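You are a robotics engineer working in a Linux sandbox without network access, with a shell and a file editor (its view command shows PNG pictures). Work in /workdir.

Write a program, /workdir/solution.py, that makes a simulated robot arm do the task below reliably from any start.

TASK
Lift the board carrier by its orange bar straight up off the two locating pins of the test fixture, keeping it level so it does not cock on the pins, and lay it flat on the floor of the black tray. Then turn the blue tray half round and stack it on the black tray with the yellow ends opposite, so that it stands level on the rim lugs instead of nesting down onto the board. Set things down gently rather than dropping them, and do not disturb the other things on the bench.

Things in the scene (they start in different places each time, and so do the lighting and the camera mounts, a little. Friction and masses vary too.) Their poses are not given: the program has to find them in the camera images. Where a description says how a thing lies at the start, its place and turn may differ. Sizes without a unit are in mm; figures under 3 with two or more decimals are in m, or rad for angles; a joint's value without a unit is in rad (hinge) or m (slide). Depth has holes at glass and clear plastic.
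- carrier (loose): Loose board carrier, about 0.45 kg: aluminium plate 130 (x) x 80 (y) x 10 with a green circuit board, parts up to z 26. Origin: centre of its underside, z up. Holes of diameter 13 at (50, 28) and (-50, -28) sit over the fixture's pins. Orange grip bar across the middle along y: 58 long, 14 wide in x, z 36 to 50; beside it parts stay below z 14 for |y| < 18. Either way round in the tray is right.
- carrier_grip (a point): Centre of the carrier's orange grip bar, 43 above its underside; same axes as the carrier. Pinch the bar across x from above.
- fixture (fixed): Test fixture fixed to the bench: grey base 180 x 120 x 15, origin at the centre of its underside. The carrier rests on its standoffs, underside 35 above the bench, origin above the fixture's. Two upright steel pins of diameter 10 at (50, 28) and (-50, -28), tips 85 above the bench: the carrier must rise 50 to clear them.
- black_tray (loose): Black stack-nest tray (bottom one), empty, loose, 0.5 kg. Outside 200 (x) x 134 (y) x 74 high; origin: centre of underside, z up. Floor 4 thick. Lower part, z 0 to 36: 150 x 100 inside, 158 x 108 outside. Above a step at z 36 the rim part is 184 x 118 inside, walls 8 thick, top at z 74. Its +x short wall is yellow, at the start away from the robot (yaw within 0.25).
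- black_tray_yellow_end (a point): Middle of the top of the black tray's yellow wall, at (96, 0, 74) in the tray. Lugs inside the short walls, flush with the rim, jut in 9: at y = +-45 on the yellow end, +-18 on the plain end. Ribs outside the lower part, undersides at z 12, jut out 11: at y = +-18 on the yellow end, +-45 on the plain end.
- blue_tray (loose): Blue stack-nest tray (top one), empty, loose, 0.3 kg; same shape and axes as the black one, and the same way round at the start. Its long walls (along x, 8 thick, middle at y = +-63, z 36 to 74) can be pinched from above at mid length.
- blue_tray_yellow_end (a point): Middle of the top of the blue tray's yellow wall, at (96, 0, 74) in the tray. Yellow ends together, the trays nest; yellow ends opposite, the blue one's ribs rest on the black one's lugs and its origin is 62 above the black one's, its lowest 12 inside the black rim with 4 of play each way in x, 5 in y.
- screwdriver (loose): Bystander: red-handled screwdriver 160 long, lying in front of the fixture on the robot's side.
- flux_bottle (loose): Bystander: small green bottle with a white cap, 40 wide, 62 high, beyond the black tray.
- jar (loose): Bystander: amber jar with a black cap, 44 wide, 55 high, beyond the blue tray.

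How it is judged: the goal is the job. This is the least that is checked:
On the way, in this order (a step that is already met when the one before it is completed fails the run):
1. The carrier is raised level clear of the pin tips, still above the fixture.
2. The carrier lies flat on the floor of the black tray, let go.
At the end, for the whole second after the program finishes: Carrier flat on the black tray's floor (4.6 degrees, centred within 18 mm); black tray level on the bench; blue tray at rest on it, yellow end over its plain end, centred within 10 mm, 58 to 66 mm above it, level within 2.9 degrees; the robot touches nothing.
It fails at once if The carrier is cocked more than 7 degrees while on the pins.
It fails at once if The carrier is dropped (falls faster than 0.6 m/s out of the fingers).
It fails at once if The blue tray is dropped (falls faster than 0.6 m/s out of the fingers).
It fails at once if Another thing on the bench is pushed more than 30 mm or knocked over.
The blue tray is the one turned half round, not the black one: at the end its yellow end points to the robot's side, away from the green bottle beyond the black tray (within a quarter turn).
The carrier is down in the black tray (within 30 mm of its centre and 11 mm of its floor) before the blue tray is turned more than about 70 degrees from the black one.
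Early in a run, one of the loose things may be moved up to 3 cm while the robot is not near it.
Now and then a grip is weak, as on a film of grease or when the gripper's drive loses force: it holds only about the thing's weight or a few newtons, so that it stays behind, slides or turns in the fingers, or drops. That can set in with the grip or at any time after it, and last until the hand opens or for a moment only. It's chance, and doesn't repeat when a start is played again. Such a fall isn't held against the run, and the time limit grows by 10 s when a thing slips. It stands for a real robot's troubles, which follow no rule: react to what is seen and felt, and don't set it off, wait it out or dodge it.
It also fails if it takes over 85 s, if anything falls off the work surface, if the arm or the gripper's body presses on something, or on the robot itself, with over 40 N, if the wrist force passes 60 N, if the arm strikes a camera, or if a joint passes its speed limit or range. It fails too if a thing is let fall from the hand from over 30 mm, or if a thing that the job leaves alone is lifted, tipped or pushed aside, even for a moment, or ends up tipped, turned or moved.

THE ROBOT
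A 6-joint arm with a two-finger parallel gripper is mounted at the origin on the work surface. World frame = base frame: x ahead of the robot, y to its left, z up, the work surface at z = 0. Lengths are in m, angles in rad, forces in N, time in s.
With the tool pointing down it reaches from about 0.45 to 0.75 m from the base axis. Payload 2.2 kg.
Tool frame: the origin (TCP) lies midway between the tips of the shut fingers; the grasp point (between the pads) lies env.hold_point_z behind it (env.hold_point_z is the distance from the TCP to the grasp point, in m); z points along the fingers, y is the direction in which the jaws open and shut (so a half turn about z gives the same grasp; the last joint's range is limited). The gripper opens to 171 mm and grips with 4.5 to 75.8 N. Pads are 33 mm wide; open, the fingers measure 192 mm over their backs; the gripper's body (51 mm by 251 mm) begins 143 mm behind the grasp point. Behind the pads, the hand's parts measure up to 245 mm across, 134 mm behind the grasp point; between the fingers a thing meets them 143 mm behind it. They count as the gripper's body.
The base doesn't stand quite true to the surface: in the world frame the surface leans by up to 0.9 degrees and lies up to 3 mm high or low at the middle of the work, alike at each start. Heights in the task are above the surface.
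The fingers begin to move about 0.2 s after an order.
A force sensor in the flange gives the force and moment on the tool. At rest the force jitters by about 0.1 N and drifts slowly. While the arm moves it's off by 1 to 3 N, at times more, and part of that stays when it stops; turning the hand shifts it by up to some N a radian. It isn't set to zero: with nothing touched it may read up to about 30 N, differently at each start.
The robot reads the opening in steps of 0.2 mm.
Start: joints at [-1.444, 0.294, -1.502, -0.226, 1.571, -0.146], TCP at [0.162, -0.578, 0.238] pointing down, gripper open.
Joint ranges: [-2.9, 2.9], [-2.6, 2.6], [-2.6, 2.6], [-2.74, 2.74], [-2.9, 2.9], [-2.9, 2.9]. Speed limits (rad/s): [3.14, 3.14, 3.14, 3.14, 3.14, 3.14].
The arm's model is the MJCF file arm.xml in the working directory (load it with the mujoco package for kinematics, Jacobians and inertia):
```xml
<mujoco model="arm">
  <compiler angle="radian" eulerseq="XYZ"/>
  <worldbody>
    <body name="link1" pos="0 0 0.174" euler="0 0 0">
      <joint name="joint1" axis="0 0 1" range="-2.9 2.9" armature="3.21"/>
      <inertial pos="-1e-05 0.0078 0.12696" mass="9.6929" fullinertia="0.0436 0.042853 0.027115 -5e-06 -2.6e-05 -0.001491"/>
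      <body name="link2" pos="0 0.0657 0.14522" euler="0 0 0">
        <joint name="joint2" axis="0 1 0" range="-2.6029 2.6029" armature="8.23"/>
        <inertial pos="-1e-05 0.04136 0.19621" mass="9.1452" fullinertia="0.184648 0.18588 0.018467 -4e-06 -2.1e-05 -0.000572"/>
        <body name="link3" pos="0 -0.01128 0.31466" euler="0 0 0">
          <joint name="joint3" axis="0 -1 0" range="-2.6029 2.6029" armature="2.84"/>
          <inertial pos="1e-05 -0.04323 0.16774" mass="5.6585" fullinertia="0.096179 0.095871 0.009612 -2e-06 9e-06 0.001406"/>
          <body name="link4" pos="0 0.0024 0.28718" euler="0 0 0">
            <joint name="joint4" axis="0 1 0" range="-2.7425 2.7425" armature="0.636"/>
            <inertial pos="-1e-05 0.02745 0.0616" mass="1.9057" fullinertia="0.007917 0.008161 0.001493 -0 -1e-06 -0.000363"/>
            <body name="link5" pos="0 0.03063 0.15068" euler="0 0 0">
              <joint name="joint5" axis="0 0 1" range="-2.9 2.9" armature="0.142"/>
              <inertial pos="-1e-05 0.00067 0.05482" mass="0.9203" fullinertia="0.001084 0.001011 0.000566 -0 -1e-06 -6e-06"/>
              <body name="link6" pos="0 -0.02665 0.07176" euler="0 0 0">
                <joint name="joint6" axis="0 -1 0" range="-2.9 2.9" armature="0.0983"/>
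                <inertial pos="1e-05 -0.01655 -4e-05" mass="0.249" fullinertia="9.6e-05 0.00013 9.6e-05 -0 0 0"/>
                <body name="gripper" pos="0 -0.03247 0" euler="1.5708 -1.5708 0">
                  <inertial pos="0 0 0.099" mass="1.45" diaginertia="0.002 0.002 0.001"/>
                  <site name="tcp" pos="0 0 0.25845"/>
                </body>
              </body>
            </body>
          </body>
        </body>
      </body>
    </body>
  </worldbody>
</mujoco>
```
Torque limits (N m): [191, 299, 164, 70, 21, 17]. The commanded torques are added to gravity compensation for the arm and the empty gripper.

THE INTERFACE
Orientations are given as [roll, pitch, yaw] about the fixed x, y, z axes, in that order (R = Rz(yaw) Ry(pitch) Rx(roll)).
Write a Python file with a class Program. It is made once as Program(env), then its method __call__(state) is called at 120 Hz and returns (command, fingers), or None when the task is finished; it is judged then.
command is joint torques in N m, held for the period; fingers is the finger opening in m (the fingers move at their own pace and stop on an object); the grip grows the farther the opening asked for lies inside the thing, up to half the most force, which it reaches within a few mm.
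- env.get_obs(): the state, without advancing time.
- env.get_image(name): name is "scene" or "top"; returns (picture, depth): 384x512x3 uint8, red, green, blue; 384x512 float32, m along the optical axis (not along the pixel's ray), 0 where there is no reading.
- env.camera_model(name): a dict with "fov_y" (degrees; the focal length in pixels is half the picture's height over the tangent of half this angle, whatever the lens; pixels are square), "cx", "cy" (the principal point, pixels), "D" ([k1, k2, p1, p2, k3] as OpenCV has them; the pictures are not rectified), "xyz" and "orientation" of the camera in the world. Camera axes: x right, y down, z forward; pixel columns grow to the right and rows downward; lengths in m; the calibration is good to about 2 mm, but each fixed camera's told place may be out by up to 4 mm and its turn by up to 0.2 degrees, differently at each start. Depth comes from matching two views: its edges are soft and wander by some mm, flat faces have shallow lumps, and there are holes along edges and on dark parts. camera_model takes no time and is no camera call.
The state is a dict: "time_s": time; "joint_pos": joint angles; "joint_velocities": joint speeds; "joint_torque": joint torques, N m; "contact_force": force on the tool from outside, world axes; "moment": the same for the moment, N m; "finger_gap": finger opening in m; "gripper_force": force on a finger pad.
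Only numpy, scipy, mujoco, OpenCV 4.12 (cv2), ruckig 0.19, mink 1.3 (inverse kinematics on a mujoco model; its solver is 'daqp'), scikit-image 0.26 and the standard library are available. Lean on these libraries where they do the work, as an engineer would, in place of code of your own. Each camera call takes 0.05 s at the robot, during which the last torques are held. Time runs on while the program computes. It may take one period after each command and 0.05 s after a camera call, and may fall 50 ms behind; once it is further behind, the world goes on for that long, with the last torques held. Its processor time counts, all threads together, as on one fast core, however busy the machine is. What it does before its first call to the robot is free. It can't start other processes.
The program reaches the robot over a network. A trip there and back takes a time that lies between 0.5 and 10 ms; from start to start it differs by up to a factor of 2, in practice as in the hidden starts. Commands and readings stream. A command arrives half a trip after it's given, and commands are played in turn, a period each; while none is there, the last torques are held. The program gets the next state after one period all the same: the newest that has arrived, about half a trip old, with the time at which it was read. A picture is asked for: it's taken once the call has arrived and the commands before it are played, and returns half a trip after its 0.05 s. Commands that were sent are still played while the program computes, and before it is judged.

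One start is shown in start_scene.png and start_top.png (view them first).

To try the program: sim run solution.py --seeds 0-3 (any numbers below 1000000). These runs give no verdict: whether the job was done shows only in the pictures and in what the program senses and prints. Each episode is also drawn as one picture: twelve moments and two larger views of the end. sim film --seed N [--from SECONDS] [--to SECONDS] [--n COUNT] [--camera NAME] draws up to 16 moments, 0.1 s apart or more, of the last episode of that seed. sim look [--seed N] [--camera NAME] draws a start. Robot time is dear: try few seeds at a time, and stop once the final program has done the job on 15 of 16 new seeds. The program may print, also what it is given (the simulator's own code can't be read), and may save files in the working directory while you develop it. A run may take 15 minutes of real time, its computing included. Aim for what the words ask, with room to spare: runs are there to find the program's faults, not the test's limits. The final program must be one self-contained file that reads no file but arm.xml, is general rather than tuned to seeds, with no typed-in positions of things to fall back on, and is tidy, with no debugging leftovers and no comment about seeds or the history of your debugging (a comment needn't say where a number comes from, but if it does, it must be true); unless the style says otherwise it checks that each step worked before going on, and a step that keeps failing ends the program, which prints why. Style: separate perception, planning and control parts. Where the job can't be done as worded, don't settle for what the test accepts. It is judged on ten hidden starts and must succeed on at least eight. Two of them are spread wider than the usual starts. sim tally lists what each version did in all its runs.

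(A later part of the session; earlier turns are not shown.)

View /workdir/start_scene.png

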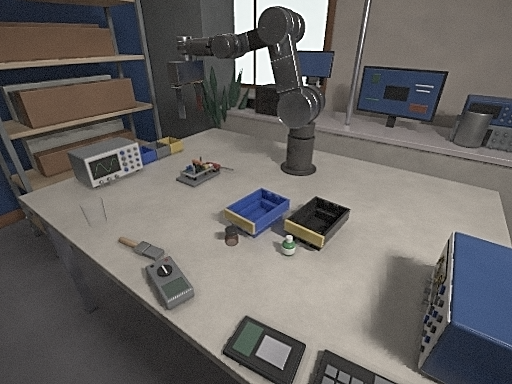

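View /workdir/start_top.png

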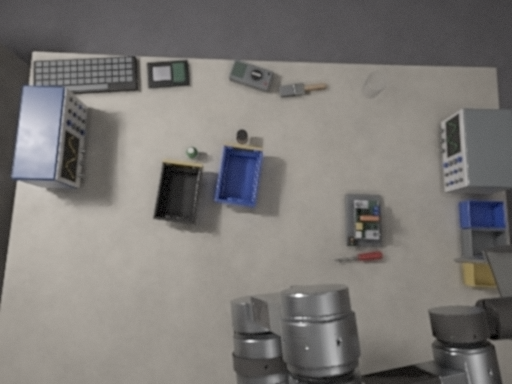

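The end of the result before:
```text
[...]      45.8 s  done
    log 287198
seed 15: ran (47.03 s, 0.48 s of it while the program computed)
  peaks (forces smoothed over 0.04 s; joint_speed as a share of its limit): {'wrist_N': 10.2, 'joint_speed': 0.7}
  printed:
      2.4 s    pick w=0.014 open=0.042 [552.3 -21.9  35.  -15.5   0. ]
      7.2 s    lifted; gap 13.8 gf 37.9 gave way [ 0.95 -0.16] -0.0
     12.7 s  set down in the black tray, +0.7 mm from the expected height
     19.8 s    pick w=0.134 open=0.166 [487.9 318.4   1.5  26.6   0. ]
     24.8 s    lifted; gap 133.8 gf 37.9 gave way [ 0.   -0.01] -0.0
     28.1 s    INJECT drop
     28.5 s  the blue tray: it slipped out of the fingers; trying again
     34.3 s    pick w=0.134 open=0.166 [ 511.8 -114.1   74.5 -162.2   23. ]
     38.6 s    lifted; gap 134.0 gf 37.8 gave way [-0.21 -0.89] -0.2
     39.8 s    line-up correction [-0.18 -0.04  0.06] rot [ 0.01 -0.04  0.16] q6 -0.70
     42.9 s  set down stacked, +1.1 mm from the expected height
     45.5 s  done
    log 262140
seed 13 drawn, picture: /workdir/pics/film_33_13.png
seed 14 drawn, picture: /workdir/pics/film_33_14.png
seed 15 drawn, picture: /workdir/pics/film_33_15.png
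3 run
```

```bash
cd /workdir; sed -n 1,505p solution.py
```

```bash
cd /workdir; sed -n 505,1100p solution.py; awk 'length>120' solution.py
```

```text
"""Move the board carrier from its fixture into the black tray, then stack the blue tray on it.

Perception  fits box models of the things to the depth and colour pictures.
Planning    chooses grasps and set-down poses that the arm can reach.
Control     tracks jerk-limited hand motions, and feels for contact and for slips.
Program     runs the job, checking each step and trying again when one goes wrong.

Poses are 4x4 matrices in the bench frame, whose z = 0 is the work surface as the cameras see it.
"""
import itertools
from collections import deque
from dataclasses import dataclass

import numpy as np
import cv2
import mink
import mujoco
import ruckig
from scipy.ndimage import map_coordinates
from scipy.spatial import cKDTree
from scipy.spatial.transform import Rotation

DT = 1 / 120
MM = 1e-3

TRAY_HEIGHT = 74 * MM
TRAY_FLOOR = 4 * MM
TRAY_WIDTH = 134 * MM
TRAY_WALL = 8 * MM
TRAY_STEP = 36 * MM
TRAY_MASS = 0.3
STACK_RISE = 62 * MM
BAR_HEIGHT = 43 * MM
BAR_TOP = 50 * MM
BAR_WIDTH = 14 * MM
CARRIER_MASS = 0.45
SEAT_HEIGHT = 35 * MM
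PIN_TIPS = 85 * MM
PAD_WIDTH = 33 * MM
FINGER_THICKNESS = 10.5 * MM
SENSOR_HEIGHT = 0.3         # of the force sensor above the underside of a held thing


class Setback(Exception):
    """A step went wrong, but can be tried again after a fresh look."""


class Failure(Exception):
    """The job cannot go on."""


def pose_at(xyz=(0, 0, 0), rotvec=(0, 0, 0)):
    pose = np.eye(4)
    pose[:3, :3] = Rotation.from_rotvec(rotvec).as_matrix()
    pose[:3, 3] = xyz
    return pose


def turned(angle):
    return pose_at(rotvec=(0, 0, angle))


def raised(pose, rise):
    return pose_at((0, 0, rise)) @ pose


def at_height(pose, z):
    return raised(pose, z - pose[2, 3])


def to_local(pose, points):
    return (points - pose[:3, 3]) @ pose[:3, :3]


def from_local(pose, points):
    return points @ pose[:3, :3].T + pose[:3, 3]


def yaw_of(pose):
    return np.arctan2(pose[1, 0], pose[0, 0])


def tilt_of(pose):
    return np.arccos(np.clip(pose[2, 2], -1, 1))


def levelled(pose):
    return pose_at(pose[:3, 3], (0, 0, yaw_of(pose)))


def mean_pose(poses):
    poses = np.array(poses)
    return pose_at(poses[:, :3, 3].mean(0), Rotation.from_matrix(poses[:, :3, :3]).mean().as_rotvec())


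def wrap(angle):
    return (angle + np.pi) % (2 * np.pi) - np.pi


def shift_between(a, b):
    return np.linalg.norm(a[:2, 3] - b[:2, 3])


def turn_between(a, b):
    return abs(wrap(yaw_of(a) - yaw_of(b)))


# ------------------------------------------------------------------------------------------------
# Perception
# ------------------------------------------------------------------------------------------------

def wall_faces(x, y, z0, z1, outward=1):
    """The four upright faces of a box of half sizes x, y, as (low corner, high corner, normal)."""
    return ([((s * x, -y, z0), (s * x, y, z1), (s * outward, 0, 0)) for s in (1, -1)]
            + [((-x, s * y, z0), (x, s * y, z1), (0, s * outward, 0)) for s in (1, -1)])


def top_face(x0, x1, y0, y1, z):
    return [((x0, y0, z), (x1, y1, z), (0, 0, 1))]


def ledge_faces(x, y, inner_x, inner_y, z):
    return (top_face(inner_x, x, -y, y, z) + top_face(-x, -inner_x, -y, y, z)
            + top_face(-x, x, inner_y, y, z) + top_face(-x, x, -y, -inner_y, z))


class Shape:
    """What a thing looks like; sizes are given in mm.

    faces      rectangles that the depth points are fitted to
    landmarks  those faces that must be seen for a fit to count
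    outline    boxes (half x, half y, bottom, top) whose silhouette shows in the colour picture
    ink        weights on the squares of red, green and blue whose sum rises outward across that silhouette
    ink_end    x beyond which the thing has another colour
    """

    def __init__(self, faces, landmarks, outline, ink, ink_end=np.inf):
        low, high, self.normal = (np.array(column, float) for column in zip(*(faces + landmarks)))
        self.low, self.high = low * MM, high * MM
        self.landmarks = MM * np.array([
            point for a, b, _ in landmarks
            for point in itertools.product(*(np.arange(u + min(4, v - u), v + 1, 10) for u, v in zip(a, b)))])
        self.outline = MM * np.array(outline, float)
        self.ink = np.array(ink, np.float32)
        self.ink_end = ink_end * MM

    def surrounds(self, local, margin):
        return ((local > self.low.min(0) - margin) & (local < self.high.max(0) + margin)).all(1)

    def offsets(self, local, eye):
        """Vectors to the points from the nearest face that is turned to the eye."""
        front = ((eye - self.low) * self.normal).sum(1) > 0
        offsets = local[:, None] - np.clip(local[:, None], self.low[front], self.high[front])
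        nearest = np.einsum('ijk,ijk->ij', offsets, offsets).argmin(1)
        return offsets[np.arange(len(local)), nearest]

    def corners(self):
        return [np.array(list(itertools.product((-x, x), (-y, y), (z0, z1)))) for x, y, z0, z1 in self.outline]


def carrier_sides(z):
    return wall_faces(65, 40, z, z + 12) + wall_faces(7, 29, z + 36, z + 50)


def carrier_tops(z):
    return (top_face(-65, -7, -40, 40, z + 12) + top_face(7, 65, -40, 40, z + 12)
            + top_face(-7, 7, -29, 29, z + 50))


TRAY = Shape(
    faces=(wall_faces(100, 67, 32, 74) + wall_faces(92, 59, 36, 74, -1) + ledge_faces(92, 59, 75, 50, 36)
           + wall_faces(79, 54, 0, 32) + wall_faces(75, 50, 4, 36, -1) + top_face(-75, 75, -50, 50, 4)),
    landmarks=ledge_faces(100, 67, 92, 59, 74),
    outline=[(100, 67, 32, 74), (79, 54, 0, 32)], ink=(1.6, 0, -0.6), ink_end=76)
CARRIER = Shape(faces=carrier_sides(0), landmarks=carrier_tops(0), outline=[(7, 29, 36, 50)], ink=(-2, 1, 1))
LOADED_FIXTURE = Shape(
    faces=carrier_sides(35) + wall_faces(90, 60, 0, 15),
    landmarks=carrier_tops(35) + ledge_faces(90, 60, 65, 40, 15),
    outline=[(90, 60, 0, 15)], ink=(0.3, 0.6, 0.1))


class Camera:
    def __init__(self, env, name):
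        self.env, self.name = env, name
        model = env.camera_model(name)
        self.pose = pose_at(model['xyz'], Rotation.from_euler('xyz', model['orientation']).as_rotvec())
        _, depth = env.get_image(name)
        height, width = depth.shape
        focal = height / 2 / np.tan(np.radians(model['fov_y']) / 2)
        self.matrix = np.array([[focal, 0, model['cx']], [0, focal, model['cy']], [0, 0, 1]])
        self.distortion = np.asarray(model['D'], float)
        pixels = np.stack(np.meshgrid(np.arange(width), np.arange(height)), -1).reshape(-1, 1, 2)
        rays = cv2.undistortPoints(pixels.astype(np.float32), self.matrix, self.distortion)[:, 0]
        self.rays = np.c_[rays, np.ones(len(rays), np.float32)]
        self.bench = self._fit_bench(self.cloud(depth)[depth.ravel() > 0])
        self.pose = np.linalg.inv(self.bench) @ self.pose

    @staticmethod
    def _fit_bench(points):
        """The bench frame in the world, from the plane that most points in the work area lie on."""
        points = points[in_work_area(points) & (abs(points[:, 2]) < 25 * MM)][::3]
        basis = np.c_[points[:, :2], np.ones(len(points))]
        near = np.ones(len(points), bool)
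        for gate in (8 * MM, 5 * MM, 4 * MM, 4 * MM):
            plane = np.linalg.lstsq(basis[near], points[near, 2], rcond=None)[0]
            near = abs(basis @ plane - points[:, 2]) < gate
        return pose_at((0, 0, plane[2]), (plane[1], -plane[0], 0))

    def cloud(self, depth):
        return from_local(self.pose.astype(np.float32), self.rays * depth.reshape(-1, 1))

    def project(self, points):
        return cv2.projectPoints(to_local(self.pose, points), np.zeros(3), np.zeros(3),
                                 self.matrix, self.distortion)[0][:, 0]

    def look(self):
        return View(self, *self.env.get_image(self.name))


def in_work_area(points):
    reach = np.hypot(points[:, 0], points[:, 1])
    return (reach > 0.3) & (reach < 0.86) & (points[:, 0] > 0.45 * reach)


class View:
    """One picture, with the depth points that stand above the bench sorted by colour."""

    def __init__(self, camera, picture, depth):
        self.camera, self.picture, self.depth = camera, picture, depth
        self.eye = camera.pose[:3, 3]
        points, colours = camera.cloud(depth), picture.reshape(-1, 3)
        seen = (depth.ravel() > 0) & in_work_area(points)
        bench_colour = np.median(colours[seen & (points[:, 2] < 4 * MM)][::20], axis=0)
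        self.pixels = np.flatnonzero(seen & (points[:, 2] > 7 * MM) & (points[:, 2] < 0.24))
        self.points = points[self.pixels].astype(float)
        red, green, blue = (colours[self.pixels] / bench_colour).T
        self.blue = (blue > 1.25 * red) & (blue - red > 0.08)
        self.orange = (red > 1.14 * green) & (red - green > green - blue) & (red > 0.35)
        self.dark = ~self.blue & (np.maximum(red, green) < 0.68)

    def mask(self, chosen):
        mask = np.zeros(self.picture.shape[:2], np.uint8)
        mask.flat[self.pixels[chosen]] = 1
        return mask

    def blobs(self, chosen, min_size):
        """The chosen points in groups that hang together in the picture, largest first."""
        labels = cv2.connectedComponents(cv2.dilate(self.mask(chosen), np.ones((2, 2), np.uint8)))[1]
        labels = labels.ravel()[self.pixels[chosen]]
        sizes = np.bincount(labels)
        return [self.points[chosen][labels == k] for k in np.argsort(-sizes)[:4] if sizes[k] >= min_size]

    def yellowness(self, points):
        """How yellow the picture is at its yellowest near each of the points, on average."""
        column, row = self.camera.project(points).round().astype(int).T
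        near = np.arange(-2, 3)
        height, width, _ = self.picture.shape
        patches = self.picture[np.clip(row[:, None, None] + near[:, None], 0, height - 1),
                               np.clip(column[:, None, None] + near, 0, width - 1)]
        return (patches @ (0.5, 0.5, -1)).max((1, 2)).mean()

    def points_beside(self, shape, pose):
        """The points that are clear of a thing's blurred image."""
        image = np.zeros(self.picture.shape[:2], np.uint8)
        corners = self.camera.project(from_local(pose, np.vstack(shape.corners())))
        cv2.fillConvexPoly(image, cv2.convexHull(corners.round().astype(np.int32)), 1)
        return self.points[cv2.dilate(image, np.ones((7, 7), np.uint8)).ravel()[self.pixels] == 0]


# The ways in which a fit may move a pose: along x, y, z and about x, y, z.
FLAT, LEVEL, FREE = (0, 1, 5), (0, 1, 2, 5), (0, 1, 2, 3, 4, 5)


def fit_depth(shape, points, eye, pose, gates, freedom):
    """Iterative closest points, with one step per gate. Gives the pose and the share of points explained."""
    damping = np.diag(np.where(np.isin(FREE, freedom), [1, 1, 1, 0.005, 0.005, 0.005], 1e9))
    pose = pose if freedom is FREE else levelled(pose)
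    for gate in gates:
        local = to_local(pose, points)
        offsets = shape.offsets(local, to_local(pose, eye))
        distance = np.linalg.norm(offsets, axis=1) + 1e-9
        normal = offsets / distance[:, None]
        weight = np.clip(1 - (distance / gate) ** 2, 0, 1)
        jacobian = np.c_[normal, np.cross(local, normal)] * weight[:, None]
        step = np.linalg.solve(jacobian.T @ jacobian + damping, jacobian.T @ (distance * weight))
        pose = pose @ pose_at(step[:3], step[3:])
    return pose, weight.mean()


def silhouette(shape, camera, pose):
    """Points along the shape's silhouette in its own frame, and their outward normals in the picture."""
    boxes = shape.corners()
    images = [camera.project(from_local(pose, box)).astype(np.float32) for box in boxes]
    points, normals = [], []
    for box, image in zip(boxes, images):
        others = [cv2.convexHull(other) for other in images if other is not image]
        ring = cv2.convexHull(image, returnPoints=False)[:, 0]
        for a, b in zip(ring, np.roll(ring, -1)):
            along = image[b] - image[a]
            length = np.linalg.norm(along)
            for share in np.arange(1.5, length - 1, 1.5) / length:
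                point, pixel = box[a] + share * (box[b] - box[a]), image[a] + share * along
                if point[0] < shape.ink_end and all(
                        cv2.pointPolygonTest(other, pixel.tolist(), True) < -1 for other in others):
                    points.append(point)
                    normals.append((along[1] / length, -along[0] / length))
    return np.array(points), np.array(normals)


def fit_outline(shape, view, pose):
    """Correct a depth fit across the line of sight and in yaw, where colour edges are the sharper cue."""
    camera = view.camera
    points, normals = silhouette(shape, camera, pose)
    if len(points) < 8:
        return pose
    ink = cv2.GaussianBlur((view.picture.astype(np.float32) ** 2 / 255) @ shape.ink, (0, 0), 0.7)
    search = np.linspace(-4, 4, 33)
    start = camera.project(from_local(pose, points))
    lines = start[:, None] + normals[:, None] * search[:, None]
    profile = map_coordinates(ink, (lines[..., 1], lines[..., 0]), order=1)
    rise = np.clip(profile[:, 4:] - profile[:, :-4], 0, None)
    crest = np.clip(rise - 0.7 * rise.max(1, keepdims=True), 0, None)
    found = crest @ search[2:-2] / (crest.sum(1) + 1e-6)
    depths = map_coordinates(view.depth, (lines[:, ::4, 1], lines[:, ::4, 0]), order=0)
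    in_front = (depths > 0) & (depths < to_local(camera.pose, from_local(pose, points))[:, 2:] - 30 * MM)
    strength = np.clip((rise.max(1) - 4) / 16, 0, 1) * (in_front.mean(1) < 0.4)

    sight = pose[:3, 3] - view.eye
    across = np.linalg.svd(sight[None])[2][1:]

    def moved(step):
        return pose_at(step[:2] @ across * MM) @ pose @ turned(np.radians(step[2]))

    jacobian = np.stack([((camera.project(from_local(moved(unit), points)) - start) * normals).sum(1)
                         for unit in np.eye(3)], 1)
    step = np.zeros(3)
    for gate in (4, 2.5, 1.5, 1.2, 1.2):
        weight = strength * np.clip(1 - ((found - jacobian @ step) / gate) ** 2, 0, 1)
        weighted = jacobian * weight[:, None]
        step = np.linalg.solve(weighted.T @ weighted + np.diag([0.5, 0.5, 0.5]), weighted.T @ (found * weight))
    return moved(step)


def thinned(points, count):
    return points[np.linspace(0, len(points) - 1, min(count, len(points))).astype(int)]


def best_fit(shape, view, chosen, guesses, freedoms):
    """Fit a shape to the chosen points from several guesses at one place.

    Gives the best pose and the share of the shape's landmarks seen there. A leaning pose has to
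    explain clearly more than a level one.
    """
    points = view.points[chosen]
    points = points[shape.surrounds(to_local(guesses[0], points), 40 * MM)]
    if len(points) < 40:
        return guesses[0], 0.0
    few, many = thinned(points, 250), thinned(points, 900)
    narrowing = np.geomspace(18 * MM, 6 * MM, 10)
    fits = []
    for freedom in freedoms:
        starts = [guess for guess in guesses if freedom is FREE or tilt_of(guess) < 0.01] or guesses
        pose, _ = max((fit_depth(shape, few, view.eye, start, narrowing, freedom) for start in starts),
                      key=lambda fit: fit[1])
        pose, share = fit_depth(shape, many, view.eye, pose, [6 * MM] * 8, freedom)
        fits.append((pose, share * (0.95 if freedom is FREE else 1)))
    pose, _ = max(fits, key=lambda fit: fit[1])
    distance, _ = cKDTree(points).query(from_local(pose, shape.landmarks))
    return pose, np.mean(distance < 12 * MM)


def tray_guesses(blob, eye):
    """Poses of a tray, level or leaning, whose rim would be the outline of the blob."""
    def rim_at(z):
        outline = eye[:2] + (blob[:, :2] - eye[:2]) * (z - eye[2]) / (blob[:, 2:] - eye[2])
        centre, size, angle = cv2.minAreaRect((outline / MM).astype(np.float32))
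        return (centre[0] * MM, centre[1] * MM, z), turned(np.radians(angle + 90 * (size[1] > size[0])))

    centre, heading = rim_at(np.percentile(blob[:, 2], 95))
    rims = [pose_at(centre) @ heading]
    centre, heading = rim_at(blob[:, 2].mean() + 35 * MM)
    rims += [pose_at(centre) @ heading @ pose_at(rotvec=lean)
             for lean in ((0, 0, 0), (0.4, 0, 0), (-0.4, 0, 0), (0, 0.35, 0), (0, -0.35, 0))]
    return [rim @ pose_at((0, 0, -TRAY_HEIGHT)) for rim in rims]


def carrier_guesses(blob):
    """Poses of a carrier, level or leaning, whose grip bar would be the blob."""
    axis = np.linalg.eigh(np.cov(blob[:, :2].T))[1][:, 1]
    centre = (*np.median(blob[:, :2], axis=0), np.percentile(blob[:, 2], 70))
    bar = pose_at(centre, (0, 0, np.arctan2(-axis[0], axis[1])))
    turns = (0, 0, 0), (0, 0, 0.25), (0, 0, -0.25), (0.45, 0, 0), (-0.45, 0, 0), (0, 0.45, 0), (0, -0.45, 0)
    return [bar @ pose_at(rotvec=turn) @ pose_at((0, 0, -47 * MM)) for turn in turns]


@dataclass
class Sighting:
    """A thing's pose by both cameras, by the scene camera alone, and by that camera's depth alone.

    The last is the one that stays the same when the thing is partly hidden.
    """
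    pose: np.ndarray
    scene_pose: np.ndarray
    depth_pose: np.ndarray

    def moved_to(self, depth_pose):
        motion = depth_pose @ np.linalg.inv(self.depth_pose)
        return Sighting(motion @ self.pose, motion @ self.scene_pose, depth_pose)


class Perception:
    """Finds things with both cameras while the arm is aside, and follows them with the scene camera."""

    SHAPES = {'fixture': LOADED_FIXTURE, 'carrier': CARRIER, 'black tray': TRAY, 'blue tray': TRAY}
    MAY_LEAN = ('carrier', 'blue tray')
    FOUND, FOLLOWED = 0.6, 0.3

    def __init__(self, env):
        self.cameras = Camera(env, 'top'), Camera(env, 'scene')
        self.bench = mean_pose([camera.bench for camera in self.cameras])
        self.top = self.scene = None
        self.disagreement = np.zeros(3)     # from where the top camera sees a thing to where the scene camera does

    def survey(self):
        self.top, self.scene = (camera.look() for camera in self.cameras)

    def glance(self):
        self.scene = self.cameras[1].look()

    def find(self, name):
        """Search the last survey for a thing. Gives a Sighting, or None."""
        fits = [self._fit(name, self.top, guesses) for guesses in self._guesses(name)]
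        pose, seen = max(fits, key=lambda fit: fit[1], default=(None, 0))
        if seen < self.FOUND:
            return None
        shape = self.SHAPES[name]
        if shape is CARRIER:
            # It is too small for a slight lean to be believed, and too easily hidden from the scene camera.
            return self._from_top(fit_outline(shape, self.top, levelled(pose) if tilt_of(pose) < 0.17 else pose))
        pose = fit_outline(shape, self.top, self._yellow_end_ahead(pose) if shape is TRAY else pose)
        depth_pose = self.follow(name, [pose])
        if depth_pose is None or shift_between(pose, depth_pose) > 22 * MM or turn_between(pose, depth_pose) > 0.12:
            return self._from_top(pose)
        scene_pose = fit_outline(shape, self.scene, depth_pose)
        if name not in self.MAY_LEAN:
            self.disagreement[:2] = scene_pose[:2, 3] - pose[:2, 3]
        return Sighting(mean_pose([pose, scene_pose]), scene_pose, depth_pose)

    def follow(self, name, guesses):
        """A thing's pose by the depth in the last scene picture, or None."""
        pose, seen = self._fit(name, self.scene, guesses)
        return pose if seen >= self.FOLLOWED else None

    def track(self, name, sighting, tolerance):
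        """A new sighting if the last scene picture shows that a thing has moved, else the old one."""
        before = sighting.depth_pose
        ring = [turned(angle)[:3, 0] * 22 * MM for angle in np.arange(6) * np.pi / 3]
        now = self.follow(name, [before] + [pose_at(shift) @ before for shift in ring])
        if now is None or max(shift_between(now, before), 0.1 * turn_between(now, before)) < tolerance:
            return sighting
        return sighting.moved_to(now)

    def held_tray(self, expected):
        """The blue tray's pose as the scene camera sees it, if need be slid or turned in the fingers; or None."""
        slid = [raised(expected, -slide) for slide in (0, 12 * MM, 24 * MM)]
        pose = self.follow('blue tray', slid + [slid[1] @ pose_at(rotvec=(0, pitch, 0)) for pitch in (0.25, -0.25)])
        return None if pose is None else fit_outline(TRAY, self.scene, pose)

    def _from_top(self, pose):
        scene_pose = pose_at(self.disagreement) @ pose
        return Sighting(mean_pose([pose, scene_pose]), scene_pose, scene_pose)

    def _fit(self, name, view, guesses):
        chosen = ~view.dark if name == 'blue tray' else ~view.blue
        if name in self.MAY_LEAN:
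            freedoms = LEVEL, FREE
        else:
            freedoms = (FLAT,) if view is self.top else (LEVEL,)
        return best_fit(self.SHAPES[name], view, chosen, guesses, freedoms)

    def _guesses(self, name):
        """Lists of likely poses, one list for each patch of the thing's colour in the top picture."""
        top, height = self.top, self.top.points[:, 2]
        if name == 'blue tray':
            return [tray_guesses(blob, top.eye) for blob in top.blobs(top.blue, 300)]
        if name == 'black tray':
            blobs = top.blobs(top.dark & (height > 28 * MM) & (height < 85 * MM), 200)
            blobs += top.blobs(~top.blue & (height > 58 * MM) & (height < 85 * MM), 200)
            poses = [at_height(tray_guesses(blob, top.eye)[0], 0) for blob in blobs]
            return [[pose @ pose_at((x, 0, 0)) for x in (0, 16 * MM, -16 * MM)] for pose in poses]
        carriers = [carrier_guesses(blob) for blob in top.blobs(top.orange & (height > 25 * MM), 15)]
        if name == 'fixture':
            return [[at_height(pose, 0) for pose in poses if tilt_of(pose) < 0.01] for poses in carriers]
        return carriers

    def _yellow_end_ahead(self, pose):
        wall = MM * np.array([(96, y, 68) for y in range(-50, 51, 10)])
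        return max((pose, pose @ turned(np.pi)), key=lambda way: sum(
            view.yellowness(from_local(way, wall)) for view in (self.top, self.scene)))


# ------------------------------------------------------------------------------------------------
# Planning
# ------------------------------------------------------------------------------------------------
```

```text

POINT_DOWN = pose_at(rotvec=(np.pi, 0, 0))
TRAVEL_HEIGHT = 0.19                    # of the fingertips, clear of two stacked trays
CARRY_HEIGHT = PIN_TIPS + 28 * MM       # of a held thing's underside, with room for it to slide down the pads
TRAY_GRIP_HEIGHT = 44 * MM              # of the fingertips, 8 mm above the tray's step


class Kinematics:
    """The arm's model, with hand poses in the bench frame."""

    ARM_PLANE_OFFSET = 0.0875           # from the base axis to the plane in which the hand moves

    def __init__(self, model, bench):
        self.model, self.bench = model, bench
        self.configuration = mink.Configuration(model)
        self.task = mink.FrameTask('tcp', 'site', position_cost=1.0, orientation_cost=0.5)
        self.limits = [mink.ConfigurationLimit(model)]

    def hand(self, joints):
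        self.configuration.update(joints)
        return np.linalg.inv(self.bench) @ self.configuration.get_transform_frame_to_world('tcp', 'site').as_matrix()

    def step(self, joints, hand):
        """One Newton step of the joints toward a hand pose."""
        self.configuration.update(joints)
        self.task.set_target(mink.SE3.from_matrix(self.bench @ hand))
        return joints + mink.solve_ik(self.configuration, [self.task], 1.0, 'daqp', 1e-8, limits=self.limits)

    def solve(self, hand, margin=0.03):
        """The elbow-up joints for a hand pose, or None if they do not keep the margin to their limits."""
        x, y = hand[:2, 3]
        base = np.arctan2(y, x) - np.arcsin(self.ARM_PLANE_OFFSET / np.hypot(x, y))
        low, high = self.model.jnt_range.T
        joints = np.clip([base, 0.45, -1.75, -0.63, np.pi / 2, wrap(base - yaw_of(hand))], low + 0.01, high - 0.01)
        for _ in range(12):
            joints, before = self.step(joints, hand), joints
            if abs(joints - before).max() < 1e-4:
                break
        reached = abs(self.hand(joints) - hand).max() < 1e-3
        return joints if reached and (joints > low + margin).all() and (joints < high - margin).all() else None


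@dataclass
class Grasp:
    tcp: np.ndarray     # the hand's pose in the thing's frame
    width: float        # of the thing between the pads
    opening: float      # of the fingers on the way in and out
    depth: float        # how far the fingertips go below the thing's top
    mass: float


@dataclass(eq=False)
class Place:
    name: str
    pose: np.ndarray    # of the thing in the black tray's frame
    edge: float         # height of the edge that the thing would land on if it were out of line
    leeway: float       # how far above its place the thing may seem to touch down


IN_TRAY = [Place('in the black tray', pose_at((0, 0, TRAY_FLOOR), (0, 0, yaw)), TRAY_STEP, 23 * MM)
           for yaw in (0, np.pi)]
STACKED = [Place('stacked', pose_at((0, 0, STACK_RISE), (0, 0, np.pi)), TRAY_HEIGHT, 6 * MM)]
CROSSWISE = [Place('crosswise on the rim', pose_at((0, 0, TRAY_HEIGHT), (0, 0, yaw)), TRAY_HEIGHT, 8 * MM)
             for yaw in (np.pi / 2, -np.pi / 2)]


def backed_off(hand, distance):
    return hand @ pose_at((0, 0, -distance))


def approach_of(hand):
    """The pose on the hand's own axis from which it goes in to a grasp."""
    return backed_off(hand, max((TRAVEL_HEIGHT - hand[2, 3]) / -hand[2, 2], 70 * MM))


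def finger_room(grasp, local_points):
    """The distance from the open fingers to the third nearest point that stands as high as their tips."""
    points = to_local(grasp.tcp, local_points)
    points = points[points[:, 2] < 10 * MM]
    across = abs(points[:, 0]) - PAD_WIDTH / 2
    along = abs(abs(points[:, 1]) - (grasp.opening + FINGER_THICKNESS) / 2) - FINGER_THICKNESS / 2
    return np.sort(np.r_[np.hypot(across.clip(0), along.clip(0)), [np.inf] * 3])[2]


class Planner:
    WRIST_MARGIN = 0.1

    def __init__(self, kinematics, hold_point_z):
        self.kinematics = kinematics
        self.bar_tip_height = BAR_HEIGHT - hold_point_z

    def carrier_transfer(self, carrier, black):
        tip = (0, 0, self.bar_tip_height)
        grasps = [Grasp(pose_at(tip, (0, 0, yaw)) @ POINT_DOWN, BAR_WIDTH, 42 * MM, BAR_TOP - tip[2], CARRIER_MASS)
                  for yaw in (np.pi / 2, -np.pi / 2)]
        return self._choose([grasps], [IN_TRAY], carrier, black)

    def tray_transfer(self, blue, black, obstacles):
        """Span both long walls if there is room, so that the tray hangs balanced; else pinch one of them.

        Where the wrist cannot make the half turn in one go, the tray is rested crosswise on the
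        black one, from where a fresh grasp can finish the turn.
        """
        def grasps(spots, width, play):
            ways = (Grasp(pose_at((x, y, TRAY_GRIP_HEIGHT), (0, 0, yaw)) @ POINT_DOWN, width, width + 2 * play,
                          TRAY_HEIGHT - TRAY_GRIP_HEIGHT, TRAY_MASS) for x, y in spots for yaw in (0, np.pi))
            return [grasp for grasp in ways if finger_room(grasp, local) > 8 * MM]

        local = to_local(blue, obstacles)
        wall = (TRAY_WIDTH - TRAY_WALL) / 2
        kinds = [grasps([(0, 0)], TRAY_WIDTH, 16 * MM),
                 grasps([(0, 0)], TRAY_WIDTH, 10 * MM),
                 grasps([(25 * MM, 0), (-25 * MM, 0)], TRAY_WIDTH, 10 * MM),
                 grasps([(0, wall), (0, -wall)], TRAY_WALL, 12 * MM)]
        return self._choose(kinds, [STACKED, CROSSWISE], blue, black)

    def _choose(self, kinds, goals, thing, black):
        """From the first kind of grasp and the first goal that can be reached, the pair with least wrist travel."""
        for grasps, places in itertools.product(kinds, goals):
            options = []
            for grasp, place in itertools.product(grasps, places):
                start, end = thing @ grasp.tcp, black @ place.pose @ grasp.tcp
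                joints = [self.kinematics.solve(start, 0.04), self.kinematics.solve(end, self.WRIST_MARGIN)]
                if all(q is not None for q in joints) and self.kinematics.solve(approach_of(start)) is not None:
                    options.append((abs(joints[1][5] - joints[0][5]) + 0.1 * abs(joints[0][5]), grasp, place))
            if options:
                return min(options, key=lambda option: option[0])[1:]
        raise Setback('there is no grasp with room for the fingers that the arm can reach')

    def place_in_reach(self, places, black, grasp):
        for place in places:
            if self.kinematics.solve(black @ place.pose @ grasp.tcp, 0.06) is not None:
                return place
        raise Setback('the black tray is out of reach')

    @staticmethod
    def aside(side):
        """A hand pose, to the left (+1) or right (-1), that leaves the top camera a free view."""
        return turned(1.25 * side) @ pose_at((0.45, 0, 0.24), (0, 0, -0.2)) @ POINT_DOWN


# ------------------------------------------------------------------------------------------------
# Control
# ------------------------------------------------------------------------------------------------

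class Servo:
    """Joint PID with inertia and friction feed-forward; the friction was measured on the arm."""

    STIFFNESS = np.array([1200, 2400, 1100, 300, 90, 50.0])
    DAMPING = np.array([110, 250, 95, 21, 4.5, 2.8])
    DRY_FRICTION = np.array([1.4, 3.0, 1.9, 0.66, 0.14, 0.14])
    WET_FRICTION = np.array([1.4, 3.2, 1.7, 0.44, 0.13, 0.11])
    INTEGRAL_RATE = 4.0
    DEAD_BAND = 5e-4        # at rest, so that the integral does not wind up against stiction
    INTEGRAL_LIMIT = np.array([5, 10, 7, 2.5, 1.2, 0.5])
    TORQUE_LIMIT = 0.6 * np.array([191, 299, 164, 70, 21, 17])

    def __init__(self, model):
        self.model, self.data = model, mujoco.MjData(model)
        self.model.opt.gravity[:] = 0
        self.integral = np.zeros(6)
        self.payload = 0.0

    def torque(self, state, joints, speeds, accelerations):
        self.data.qpos[:], self.data.qvel[:], self.data.qacc[:] = joints, speeds, accelerations
        mujoco.mj_inverse(self.model, self.data)
        jacobian = np.zeros((3, 6))
        mujoco.mj_jacSite(self.model, self.data, jacobian, None, self.model.site('tcp').id)
        error = joints - state['joint_pos']
        winding = np.where((abs(speeds) < 0.002) & (abs(error) < self.DEAD_BAND), 0, error)
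        self.integral = np.clip(self.integral + self.INTEGRAL_RATE * DT * self.STIFFNESS * winding,
                                -self.INTEGRAL_LIMIT, self.INTEGRAL_LIMIT)
        torque = (self.data.qfrc_inverse + 9.81 * self.payload * jacobian[2] + self.integral
                  + self.STIFFNESS * error + self.DAMPING * (speeds - state['joint_velocities'])
                  + self.DRY_FRICTION * np.tanh(speeds / 0.005) + self.WET_FRICTION * speeds)
        return np.clip(torque, -self.TORQUE_LIMIT, self.TORQUE_LIMIT)


class Arm:
    """Motions of the hand and fingers, as generators that yield once per control period.

    The hand moves along straight lines in the coordinates (reach, bearing, height, yaw, lean x,
    lean y), which keep it within the ring it can reach and the wrist within its range.
    """

    ACCELERATION = np.array([1.0, 1.7, 1.0, 4.0, 2.0, 2.0])
    BUMP_FORCE = 20.0

    def __init__(self, model, kinematics, state):
        self.kinematics, self.servo = kinematics, Servo(model)
        self.generator, self.output = ruckig.Ruckig(6, DT), ruckig.OutputParameter(6)
        self.motion = ruckig.InputParameter(6)
        self.motion.synchronization = ruckig.Synchronization.Phase
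        self.wrenches = deque(maxlen=30)
        self.opening, self.held, self.slack_periods = state['finger_gap'], None, 0
        self.sense(state)
        self.stay()

    def sense(self, state):
        self.state = state
        self.wrenches.append(np.r_[state['contact_force'], state['moment']])

    def command(self):
        self.servo.payload = 0.0 if self.held is None else self.held.mass
        return self.servo.torque(self.state, self.joints, self.speeds, self.accelerations), self.opening

    def hand(self):
        return self.kinematics.hand(self.state['joint_pos'])

    def target(self):
        return self._pose(self.motion.current_position)

    def wrench(self, periods=12):
        return np.mean(list(self.wrenches)[-periods:], axis=0)

    @staticmethod
    def _pose(coordinates):
        reach, bearing, height, yaw, *lean = coordinates
        return (pose_at((reach * np.cos(bearing), reach * np.sin(bearing), height), (*lean, 0))
                @ turned(yaw) @ POINT_DOWN)

    @staticmethod
    def _coordinates(hand, joints):
        x, y, z = hand[:3, 3]
        lean = Rotation.align_vectors(-hand[:3, 2], (0, 0, 1))[0].as_rotvec()
        yaw, wrist_yaw = yaw_of(pose_at(rotvec=-lean) @ hand), joints[0] - joints[5]
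        return [np.hypot(x, y), np.arctan2(y, x), z, wrist_yaw + wrap(yaw - wrist_yaw), *lean[:2]]

    def _rest_at(self, joints):
        self.joints, self.speeds, self.accelerations = np.array(joints), np.zeros(6), np.zeros(6)
        self.motion.current_position = self._coordinates(self.kinematics.hand(joints), joints)
        self.motion.current_velocity = self.motion.current_acceleration = [0] * 6

    def stay(self):
        """Hold the hand where it is rather than where it was sent."""
        self._rest_at(self.state['joint_pos'])

    def _advance(self):
        """Take the next sample of the motion. Tells whether there are more."""
        result = self.generator.update(self.motion, self.output)
        self.output.pass_to_input(self.motion)
        joints = self.kinematics.step(self.joints, self.target())
        speeds = (joints - self.joints) / DT
        self.joints, self.speeds, self.accelerations = joints, speeds, (speeds - self.speeds) / DT
        if result != ruckig.Result.Working:
            self._rest_at(joints)
        return result == ruckig.Result.Working

    def _check_hold(self):
        if self.held is None:
            return
        self.slack_periods = self.slack_periods + 1 if self.state['gripper_force'] < 0.2 else 0
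        if self.state['finger_gap'] < self.held.width - 3 * MM or self.slack_periods > 15:
            self.held = None
            raise Setback('it slipped out of the fingers')

    def wait(self, seconds):
        for _ in range(round(seconds / DT)):
            yield
            self._check_hold()

    def settle(self):
        yield from self.wait(0.15)
        for _ in range(10):
            if abs(self.state['joint_velocities']).max() < 0.004:
                break
            yield from self.wait(0.04)

    def halt(self):
        if not self.speeds.any():
            return
        self.motion.control_interface = ruckig.ControlInterface.Velocity
        self.motion.max_acceleration, self.motion.max_jerk = 2 * self.ACCELERATION, 40 * self.ACCELERATION
        while self._advance():
            yield

    def move(self, hand, speed, touch=None):
        """Move the hand. With a touch force, stop on meeting that much resistance, and return True."""
        joints = self.kinematics.solve(hand)
        if joints is None:
            raise Setback('the arm cannot reach there')
        way = hand[:3, 3] - self.target()[:3, 3]
        way /= np.linalg.norm(way) + 1e-9
        tare = self.wrench()[:3]
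        self.motion.control_interface = ruckig.ControlInterface.Position
        self.motion.target_position = self._coordinates(hand, joints)
        if np.allclose(self.motion.target_position, self.motion.current_position, rtol=0, atol=1e-5):
            return False
        self.motion.max_velocity = [speed, min(speed / 0.58, 0.9), speed, 1.8, 0.6, 0.6]
        acceleration = self.ACCELERATION * min(1.0, speed / 0.25)
        self.motion.max_acceleration, self.motion.max_jerk = acceleration, 6 * acceleration
        while self._advance():
            yield
            self._check_hold()
            force = self.wrench(3)[:3]
            if touch is not None and (tare - force) @ way > touch:
                yield from self.halt()
                self.stay()
                return True
            # The sensor's offset turns with the hand, so a bump is told by a quick change.
            if np.linalg.norm(force - self.wrenches[0][:3]) > self.BUMP_FORCE:
                raise Setback('the hand met something')
        return False

    def open(self, opening):
        self.opening, self.held = opening, None
        for _ in range(round(2 / DT)):
            if abs(self.state['finger_gap'] - opening) < 2 * MM:
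                return
            yield
        raise Setback('the fingers do not open')

    def _give_way(self, load):
        """Move the hand for one period in the direction of a force and of a moment about the vertical."""
        force, twist = load[:3] - load[:3].clip(-0.3, 0.3), load[5] - load[5].clip(-0.03, 0.03)
        hand = pose_at(2 * MM * DT * force) @ self.target() @ turned(-0.1 * DT * twist)
        self._rest_at(self.kinematics.step(self.joints, hand))

    def press(self, force, tare, seconds):
        """Press straight down with a force. Gives the load that is felt in the end."""
        for _ in range(round(seconds / DT)):
            self._give_way(self.wrench(3) - tare - (0, 0, force, 0, 0, 0))
            yield
            self._check_hold()
        return self.wrench() - tare

    def grip(self, grasp):
        """Close on a thing while giving way sideways and in yaw, so as not to strain it against its seat."""
        tare = self.wrench()
        self.opening = max(grasp.width - 12 * MM, 0.0)
        squeezed = 0
        for _ in range(round(1.6 / DT)):
            self._give_way((self.wrench(3) - tare) * (1, 1, 0, 0, 0, 1))
            yield
            squeezed += self.state['gripper_force'] > 20
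            if squeezed > 0.4 / DT:
                break
        gap = self.state['finger_gap']
        if abs(gap - grasp.width) > 2.5 * MM:
            raise Setback(f'the fingers closed to {gap / MM:.0f} mm, not {grasp.width / MM:.0f}')
        if self.state['gripper_force'] < 20:
            raise Setback('the grip is weak')
        self.held, self.slack_periods = grasp, 0


# ------------------------------------------------------------------------------------------------
# The job
# ------------------------------------------------------------------------------------------------

class Program:
    ATTEMPTS = 4
    TRAVEL, CARRY, RISE, SLIDE, FEEL, TOUCH_DOWN = 0.5, 0.33, 0.2, 0.06, 0.04, 0.02    # speeds, m/s
    LANDING_FORCE = 5.0

    def __init__(self, env):
        self.env = env
        self.model = mujoco.MjModel.from_xml_path('arm.xml')
        self.eyes = self.planner = self.arm = None
        self.seat = self.black = self.grasp = None
        self.job = self._job()

    def __call__(self, state):
        if self.arm is None:
            self.eyes = Perception(self.env)
            kinematics = Kinematics(self.model, self.eyes.bench)
            self.planner = Planner(kinematics, self.env.hold_point_z)
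            self.arm = Arm(self.model, kinematics, state)
        self.arm.sense(state)
        try:
            next(self.job)
        except StopIteration:
            self._say('done')
            return None
        except (Failure, Setback) as why:
            self._say(f'giving up: {why}')
            return None
        return self.arm.command()

    def _say(self, text):
        print(f"{self.arm.state['time_s']:5.1f} s  {text}")

    def _job(self):
        self.eyes.survey()
        yield from self._persist('the carrier', self._carrier_loaded, self._load_carrier)
        yield from self._persist('the blue tray', self._trays_stacked, self._stack_trays)

    def _persist(self, what, check, attempt):
        """Repeat an attempt until the cameras show that it has worked."""
        for attempts_left in range(self.ATTEMPTS, -1, -1):
            try:
                done, pose = check()
                if done:
                    return
                if not attempts_left:
                    raise Failure(f'{what} is still not in its place')
                yield from attempt(pose)
            except Setback as why:
                if not attempts_left:
                    raise Failure(f'{what}: {why}') from why
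                self._say(f'{what}: {why}; trying again')
                yield from self._let_go()
            yield from self._look_around()

    # Seeing where things are

    def _look_around(self):
        """Take the arm out of the way, to the other side if it has just looked from this one, and survey."""
        hand = self.arm.target()
        side = 1 if hand[1, 3] > 0 else -1
        if shift_between(hand, self.planner.aside(side)) < 10 * MM:
            side = -side
        if hand[2, 3] < TRAVEL_HEIGHT - MM:
            yield from self.arm.move(approach_of(hand), self.RISE)
        yield from self.arm.move(self.planner.aside(side), self.TRAVEL)
        yield from self.arm.settle()
        self.eyes.survey()

    def _find(self, name):
        sighting = self.eyes.find(name)
        if sighting is None:
            raise Setback(f'the cameras do not find the {name}')
        return sighting

    def _track(self, name, before):
        now = self.eyes.track(name, before, 3.5 * MM)
        if now is not before:
            self._say(f'the {name} has moved by {shift_between(now.pose, before.pose) / MM:.0f} mm')
        return now

    def _black_pose(self):
        return at_height(self.black.pose, 0)

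    def _carrier_loaded(self):
        self.black = self._find('black tray')
        if self.seat is None:
            self.seat = at_height(self._find('fixture').pose, SEAT_HEIGHT)
            return False, self.seat
        carrier = self._find('carrier').pose
        if np.linalg.norm(carrier[:3, 3] - self.seat[:3, 3]) < 10 * MM and tilt_of(carrier) < 0.15:
            return False, self.seat
        x, y, z = to_local(self._black_pose(), carrier[:3, 3])
        return np.hypot(x, y) < 18 * MM and z < TRAY_FLOOR + 8 * MM and tilt_of(carrier) < 0.2, carrier

    def _trays_stacked(self):
        blue = self._find('blue tray')
        if shift_between(blue.pose, self.black.pose) > 0.16:
            self.black = self._find('black tray')
        else:
            self.black = self._track('black tray', self.black)
        goal = self._black_pose() @ STACKED[0].pose
        return (shift_between(blue.pose, goal) < 10 * MM and abs(blue.pose[2, 3] - goal[2, 3]) < 6 * MM
                and turn_between(blue.pose, goal) < 0.1 and tilt_of(blue.pose) < 0.05), blue

    # Moving them

    def _load_carrier(self, carrier):
        self.grasp, place = self.planner.carrier_transfer(carrier, self._black_pose())
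        yield from self._approach(carrier)
        yield from self._pick(carrier)
        yield from self._carry_to(place)
        place = self.planner.place_in_reach([place] + IN_TRAY, self._black_pose(), self.grasp)
        yield from self._set_down(self._black_pose() @ place.pose @ self.grasp.tcp, place)

    def _stack_trays(self, blue):
        obstacles = self.eyes.top.points_beside(TRAY, blue.pose)
        for _ in range(2):
            self.grasp, place = self.planner.tray_transfer(blue.pose, self._black_pose(), obstacles)
            yield from self._approach(blue.pose)
            yield from self.arm.settle()
            self.eyes.glance()
            planned, blue = blue, self._track('blue tray', blue)
            if shift_between(blue.pose, planned.pose) > 8 * MM:
                raise Setback('the grasp has to be planned anew')
            yield from self._pick(blue.pose)
            yield from self._carry_to(place)
            place = self.planner.place_in_reach([place] + CROSSWISE, self._black_pose(), self.grasp)
            yield from self._set_down(self._line_up(place), place)
            if place is STACKED[0]:
                return
            blue = Sighting(self._black_pose() @ place.pose, self.black.scene_pose @ place.pose,
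                            self.black.depth_pose @ place.pose)
            yield from self.arm.move(approach_of(self.arm.target()), self.RISE)

    def _approach(self, thing):
        self.arm.opening = self.grasp.opening
        yield from self.arm.move(approach_of(thing @ self.grasp.tcp), self.TRAVEL)
        yield from self.arm.open(self.grasp.opening)

    def _pick(self, thing):
        """Grip a thing and lift it straight up to carrying height."""
        arm, hand = self.arm, thing @ self.grasp.tcp
        yield from arm.move(backed_off(hand, self.grasp.depth + 12 * MM), self.RISE)
        if (yield from arm.move(hand, self.FEEL, touch=6.0)):
            if np.linalg.norm(arm.hand()[:3, 3] - hand[:3, 3]) > 8 * MM:
                raise Setback('the fingers are blocked on the way in')
            yield from arm.move(backed_off(arm.target(), 2 * MM), self.FEEL)
        yield from arm.settle()
        yield from arm.grip(self.grasp)
        rise = max(CARRY_HEIGHT + 0.1 * np.sin(tilt_of(thing)) - thing[2, 3], 30 * MM)
        speed = self.SLIDE if thing is self.seat else self.RISE / 2
        if (yield from arm.move(raised(arm.target(), rise), speed, touch=18.0)):
            raise Setback('it is stuck')

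    def _carry_to(self, place):
        """Turn the held thing where it is, bring it over the black tray, and take a picture."""
        here = self.arm.target()
        there = at_height(self._black_pose() @ place.pose, CARRY_HEIGHT) @ self.grasp.tcp
        swing = np.arctan2(here[1, 3], here[0, 3]) - np.arctan2(there[1, 3], there[0, 3])
        turn = turned(swing) @ there
        turn[:2, 3] = here[:2, 3]
        if turn_between(turn, here) > np.pi / 2 and self.planner.kinematics.solve(turn) is not None:
            yield from self.arm.move(turn, self.CARRY)
        yield from self.arm.move(there, self.CARRY)
        yield from self.arm.settle()
        self.eyes.glance()
        self.black = self._track('black tray', self.black)

    def _line_up(self, place):
        """The hand pose that puts the held tray in its place.

        Both trays are measured by the same camera, so that its calibration error drops out.
        """
        hand = self.arm.hand()
        held = hand @ np.linalg.inv(self.grasp.tcp)
        seen = self.eyes.held_tray(pose_at(self.black.scene_pose[:3, 3] - self._black_pose()[:3, 3]) @ held)
        if seen is None:
            raise Setback('the scene camera does not find it in the fingers')
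        to_camera = pose_at(seen[:3, 3] - held[:3, 3])
        still_to_go = self.black.scene_pose @ place.pose @ np.linalg.inv(seen)
        return np.linalg.inv(to_camera) @ still_to_go @ to_camera @ hand

    def _set_down(self, hand, place):
        """Lower the held thing until it is borne, and let go. If it lands on an edge, move off that edge."""
        arm = self.arm
        above_edge = place.edge - place.pose[2, 3] + 7 * MM
        yield from arm.move(at_height(hand, arm.target()[2, 3]), self.RISE)
        tare = arm.wrench()
        for _ in range(6):
            touched = yield from arm.move(raised(hand, above_edge), self.RISE / 2, touch=self.LANDING_FORCE + 2)
            if not touched:
                yield from arm.settle()
                tare = arm.wrench()
                touched = yield from arm.move(raised(hand, -12 * MM), self.TOUCH_DOWN, touch=self.LANDING_FORCE)
            if not touched:
                raise Setback('nothing bears it at its place')
            yield from arm.press(self.LANDING_FORCE, tare, 0.25)
            if arm.hand()[2, 3] - hand[2, 3] > place.leeway and place in STACKED + CROSSWISE:
                self.eyes.glance()      # it may only have slid down in the fingers
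                hand = at_height(hand, self._line_up(place)[2, 3])
            early = arm.hand()[2, 3] - hand[2, 3]
            if early <= place.leeway:
                yield from arm.open(self.grasp.opening)
                self._say(f'set down {place.name}, {early / MM:+.1f} mm from the expected height')
                return
            self._say(f'touched {early / MM:.0f} mm too high; moving off the edge')
            load = yield from arm.press(self.LANDING_FORCE + 2, tare, 0.5)
            hand = pose_at(self._off_the_edge(load)) @ hand
            above_edge = max(above_edge, early + 7 * MM)
            yield from arm.move(raised(arm.target(), 6 * MM), self.FEEL)
            yield from arm.settle()
        raise Failure(f'it keeps landing on an edge instead of {place.name}')

    @staticmethod
    def _off_the_edge(load):
        """A small sideways step away from where an upward force bears on the held thing."""
        moment = load[3:] + np.cross((0, 0, SENSOR_HEIGHT), load[:3])
        contact = np.array([-moment[1], moment[0], 0])
        return -4 * MM * contact / (np.linalg.norm(contact) + 1e-9)

    def _let_go(self):
        """After a setback: stop, put down anything still held on what lies below it, and open the hand."""
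        arm = self.arm
        yield from arm.halt()
        if arm.held is not None:
            yield from arm.settle()
            try:
                yield from arm.move(at_height(arm.target(), 20 * MM), self.FEEL, touch=self.LANDING_FORCE)
            except Setback:
                yield from arm.halt()
        if self.grasp is not None:
            yield from arm.open(self.grasp.opening)
```

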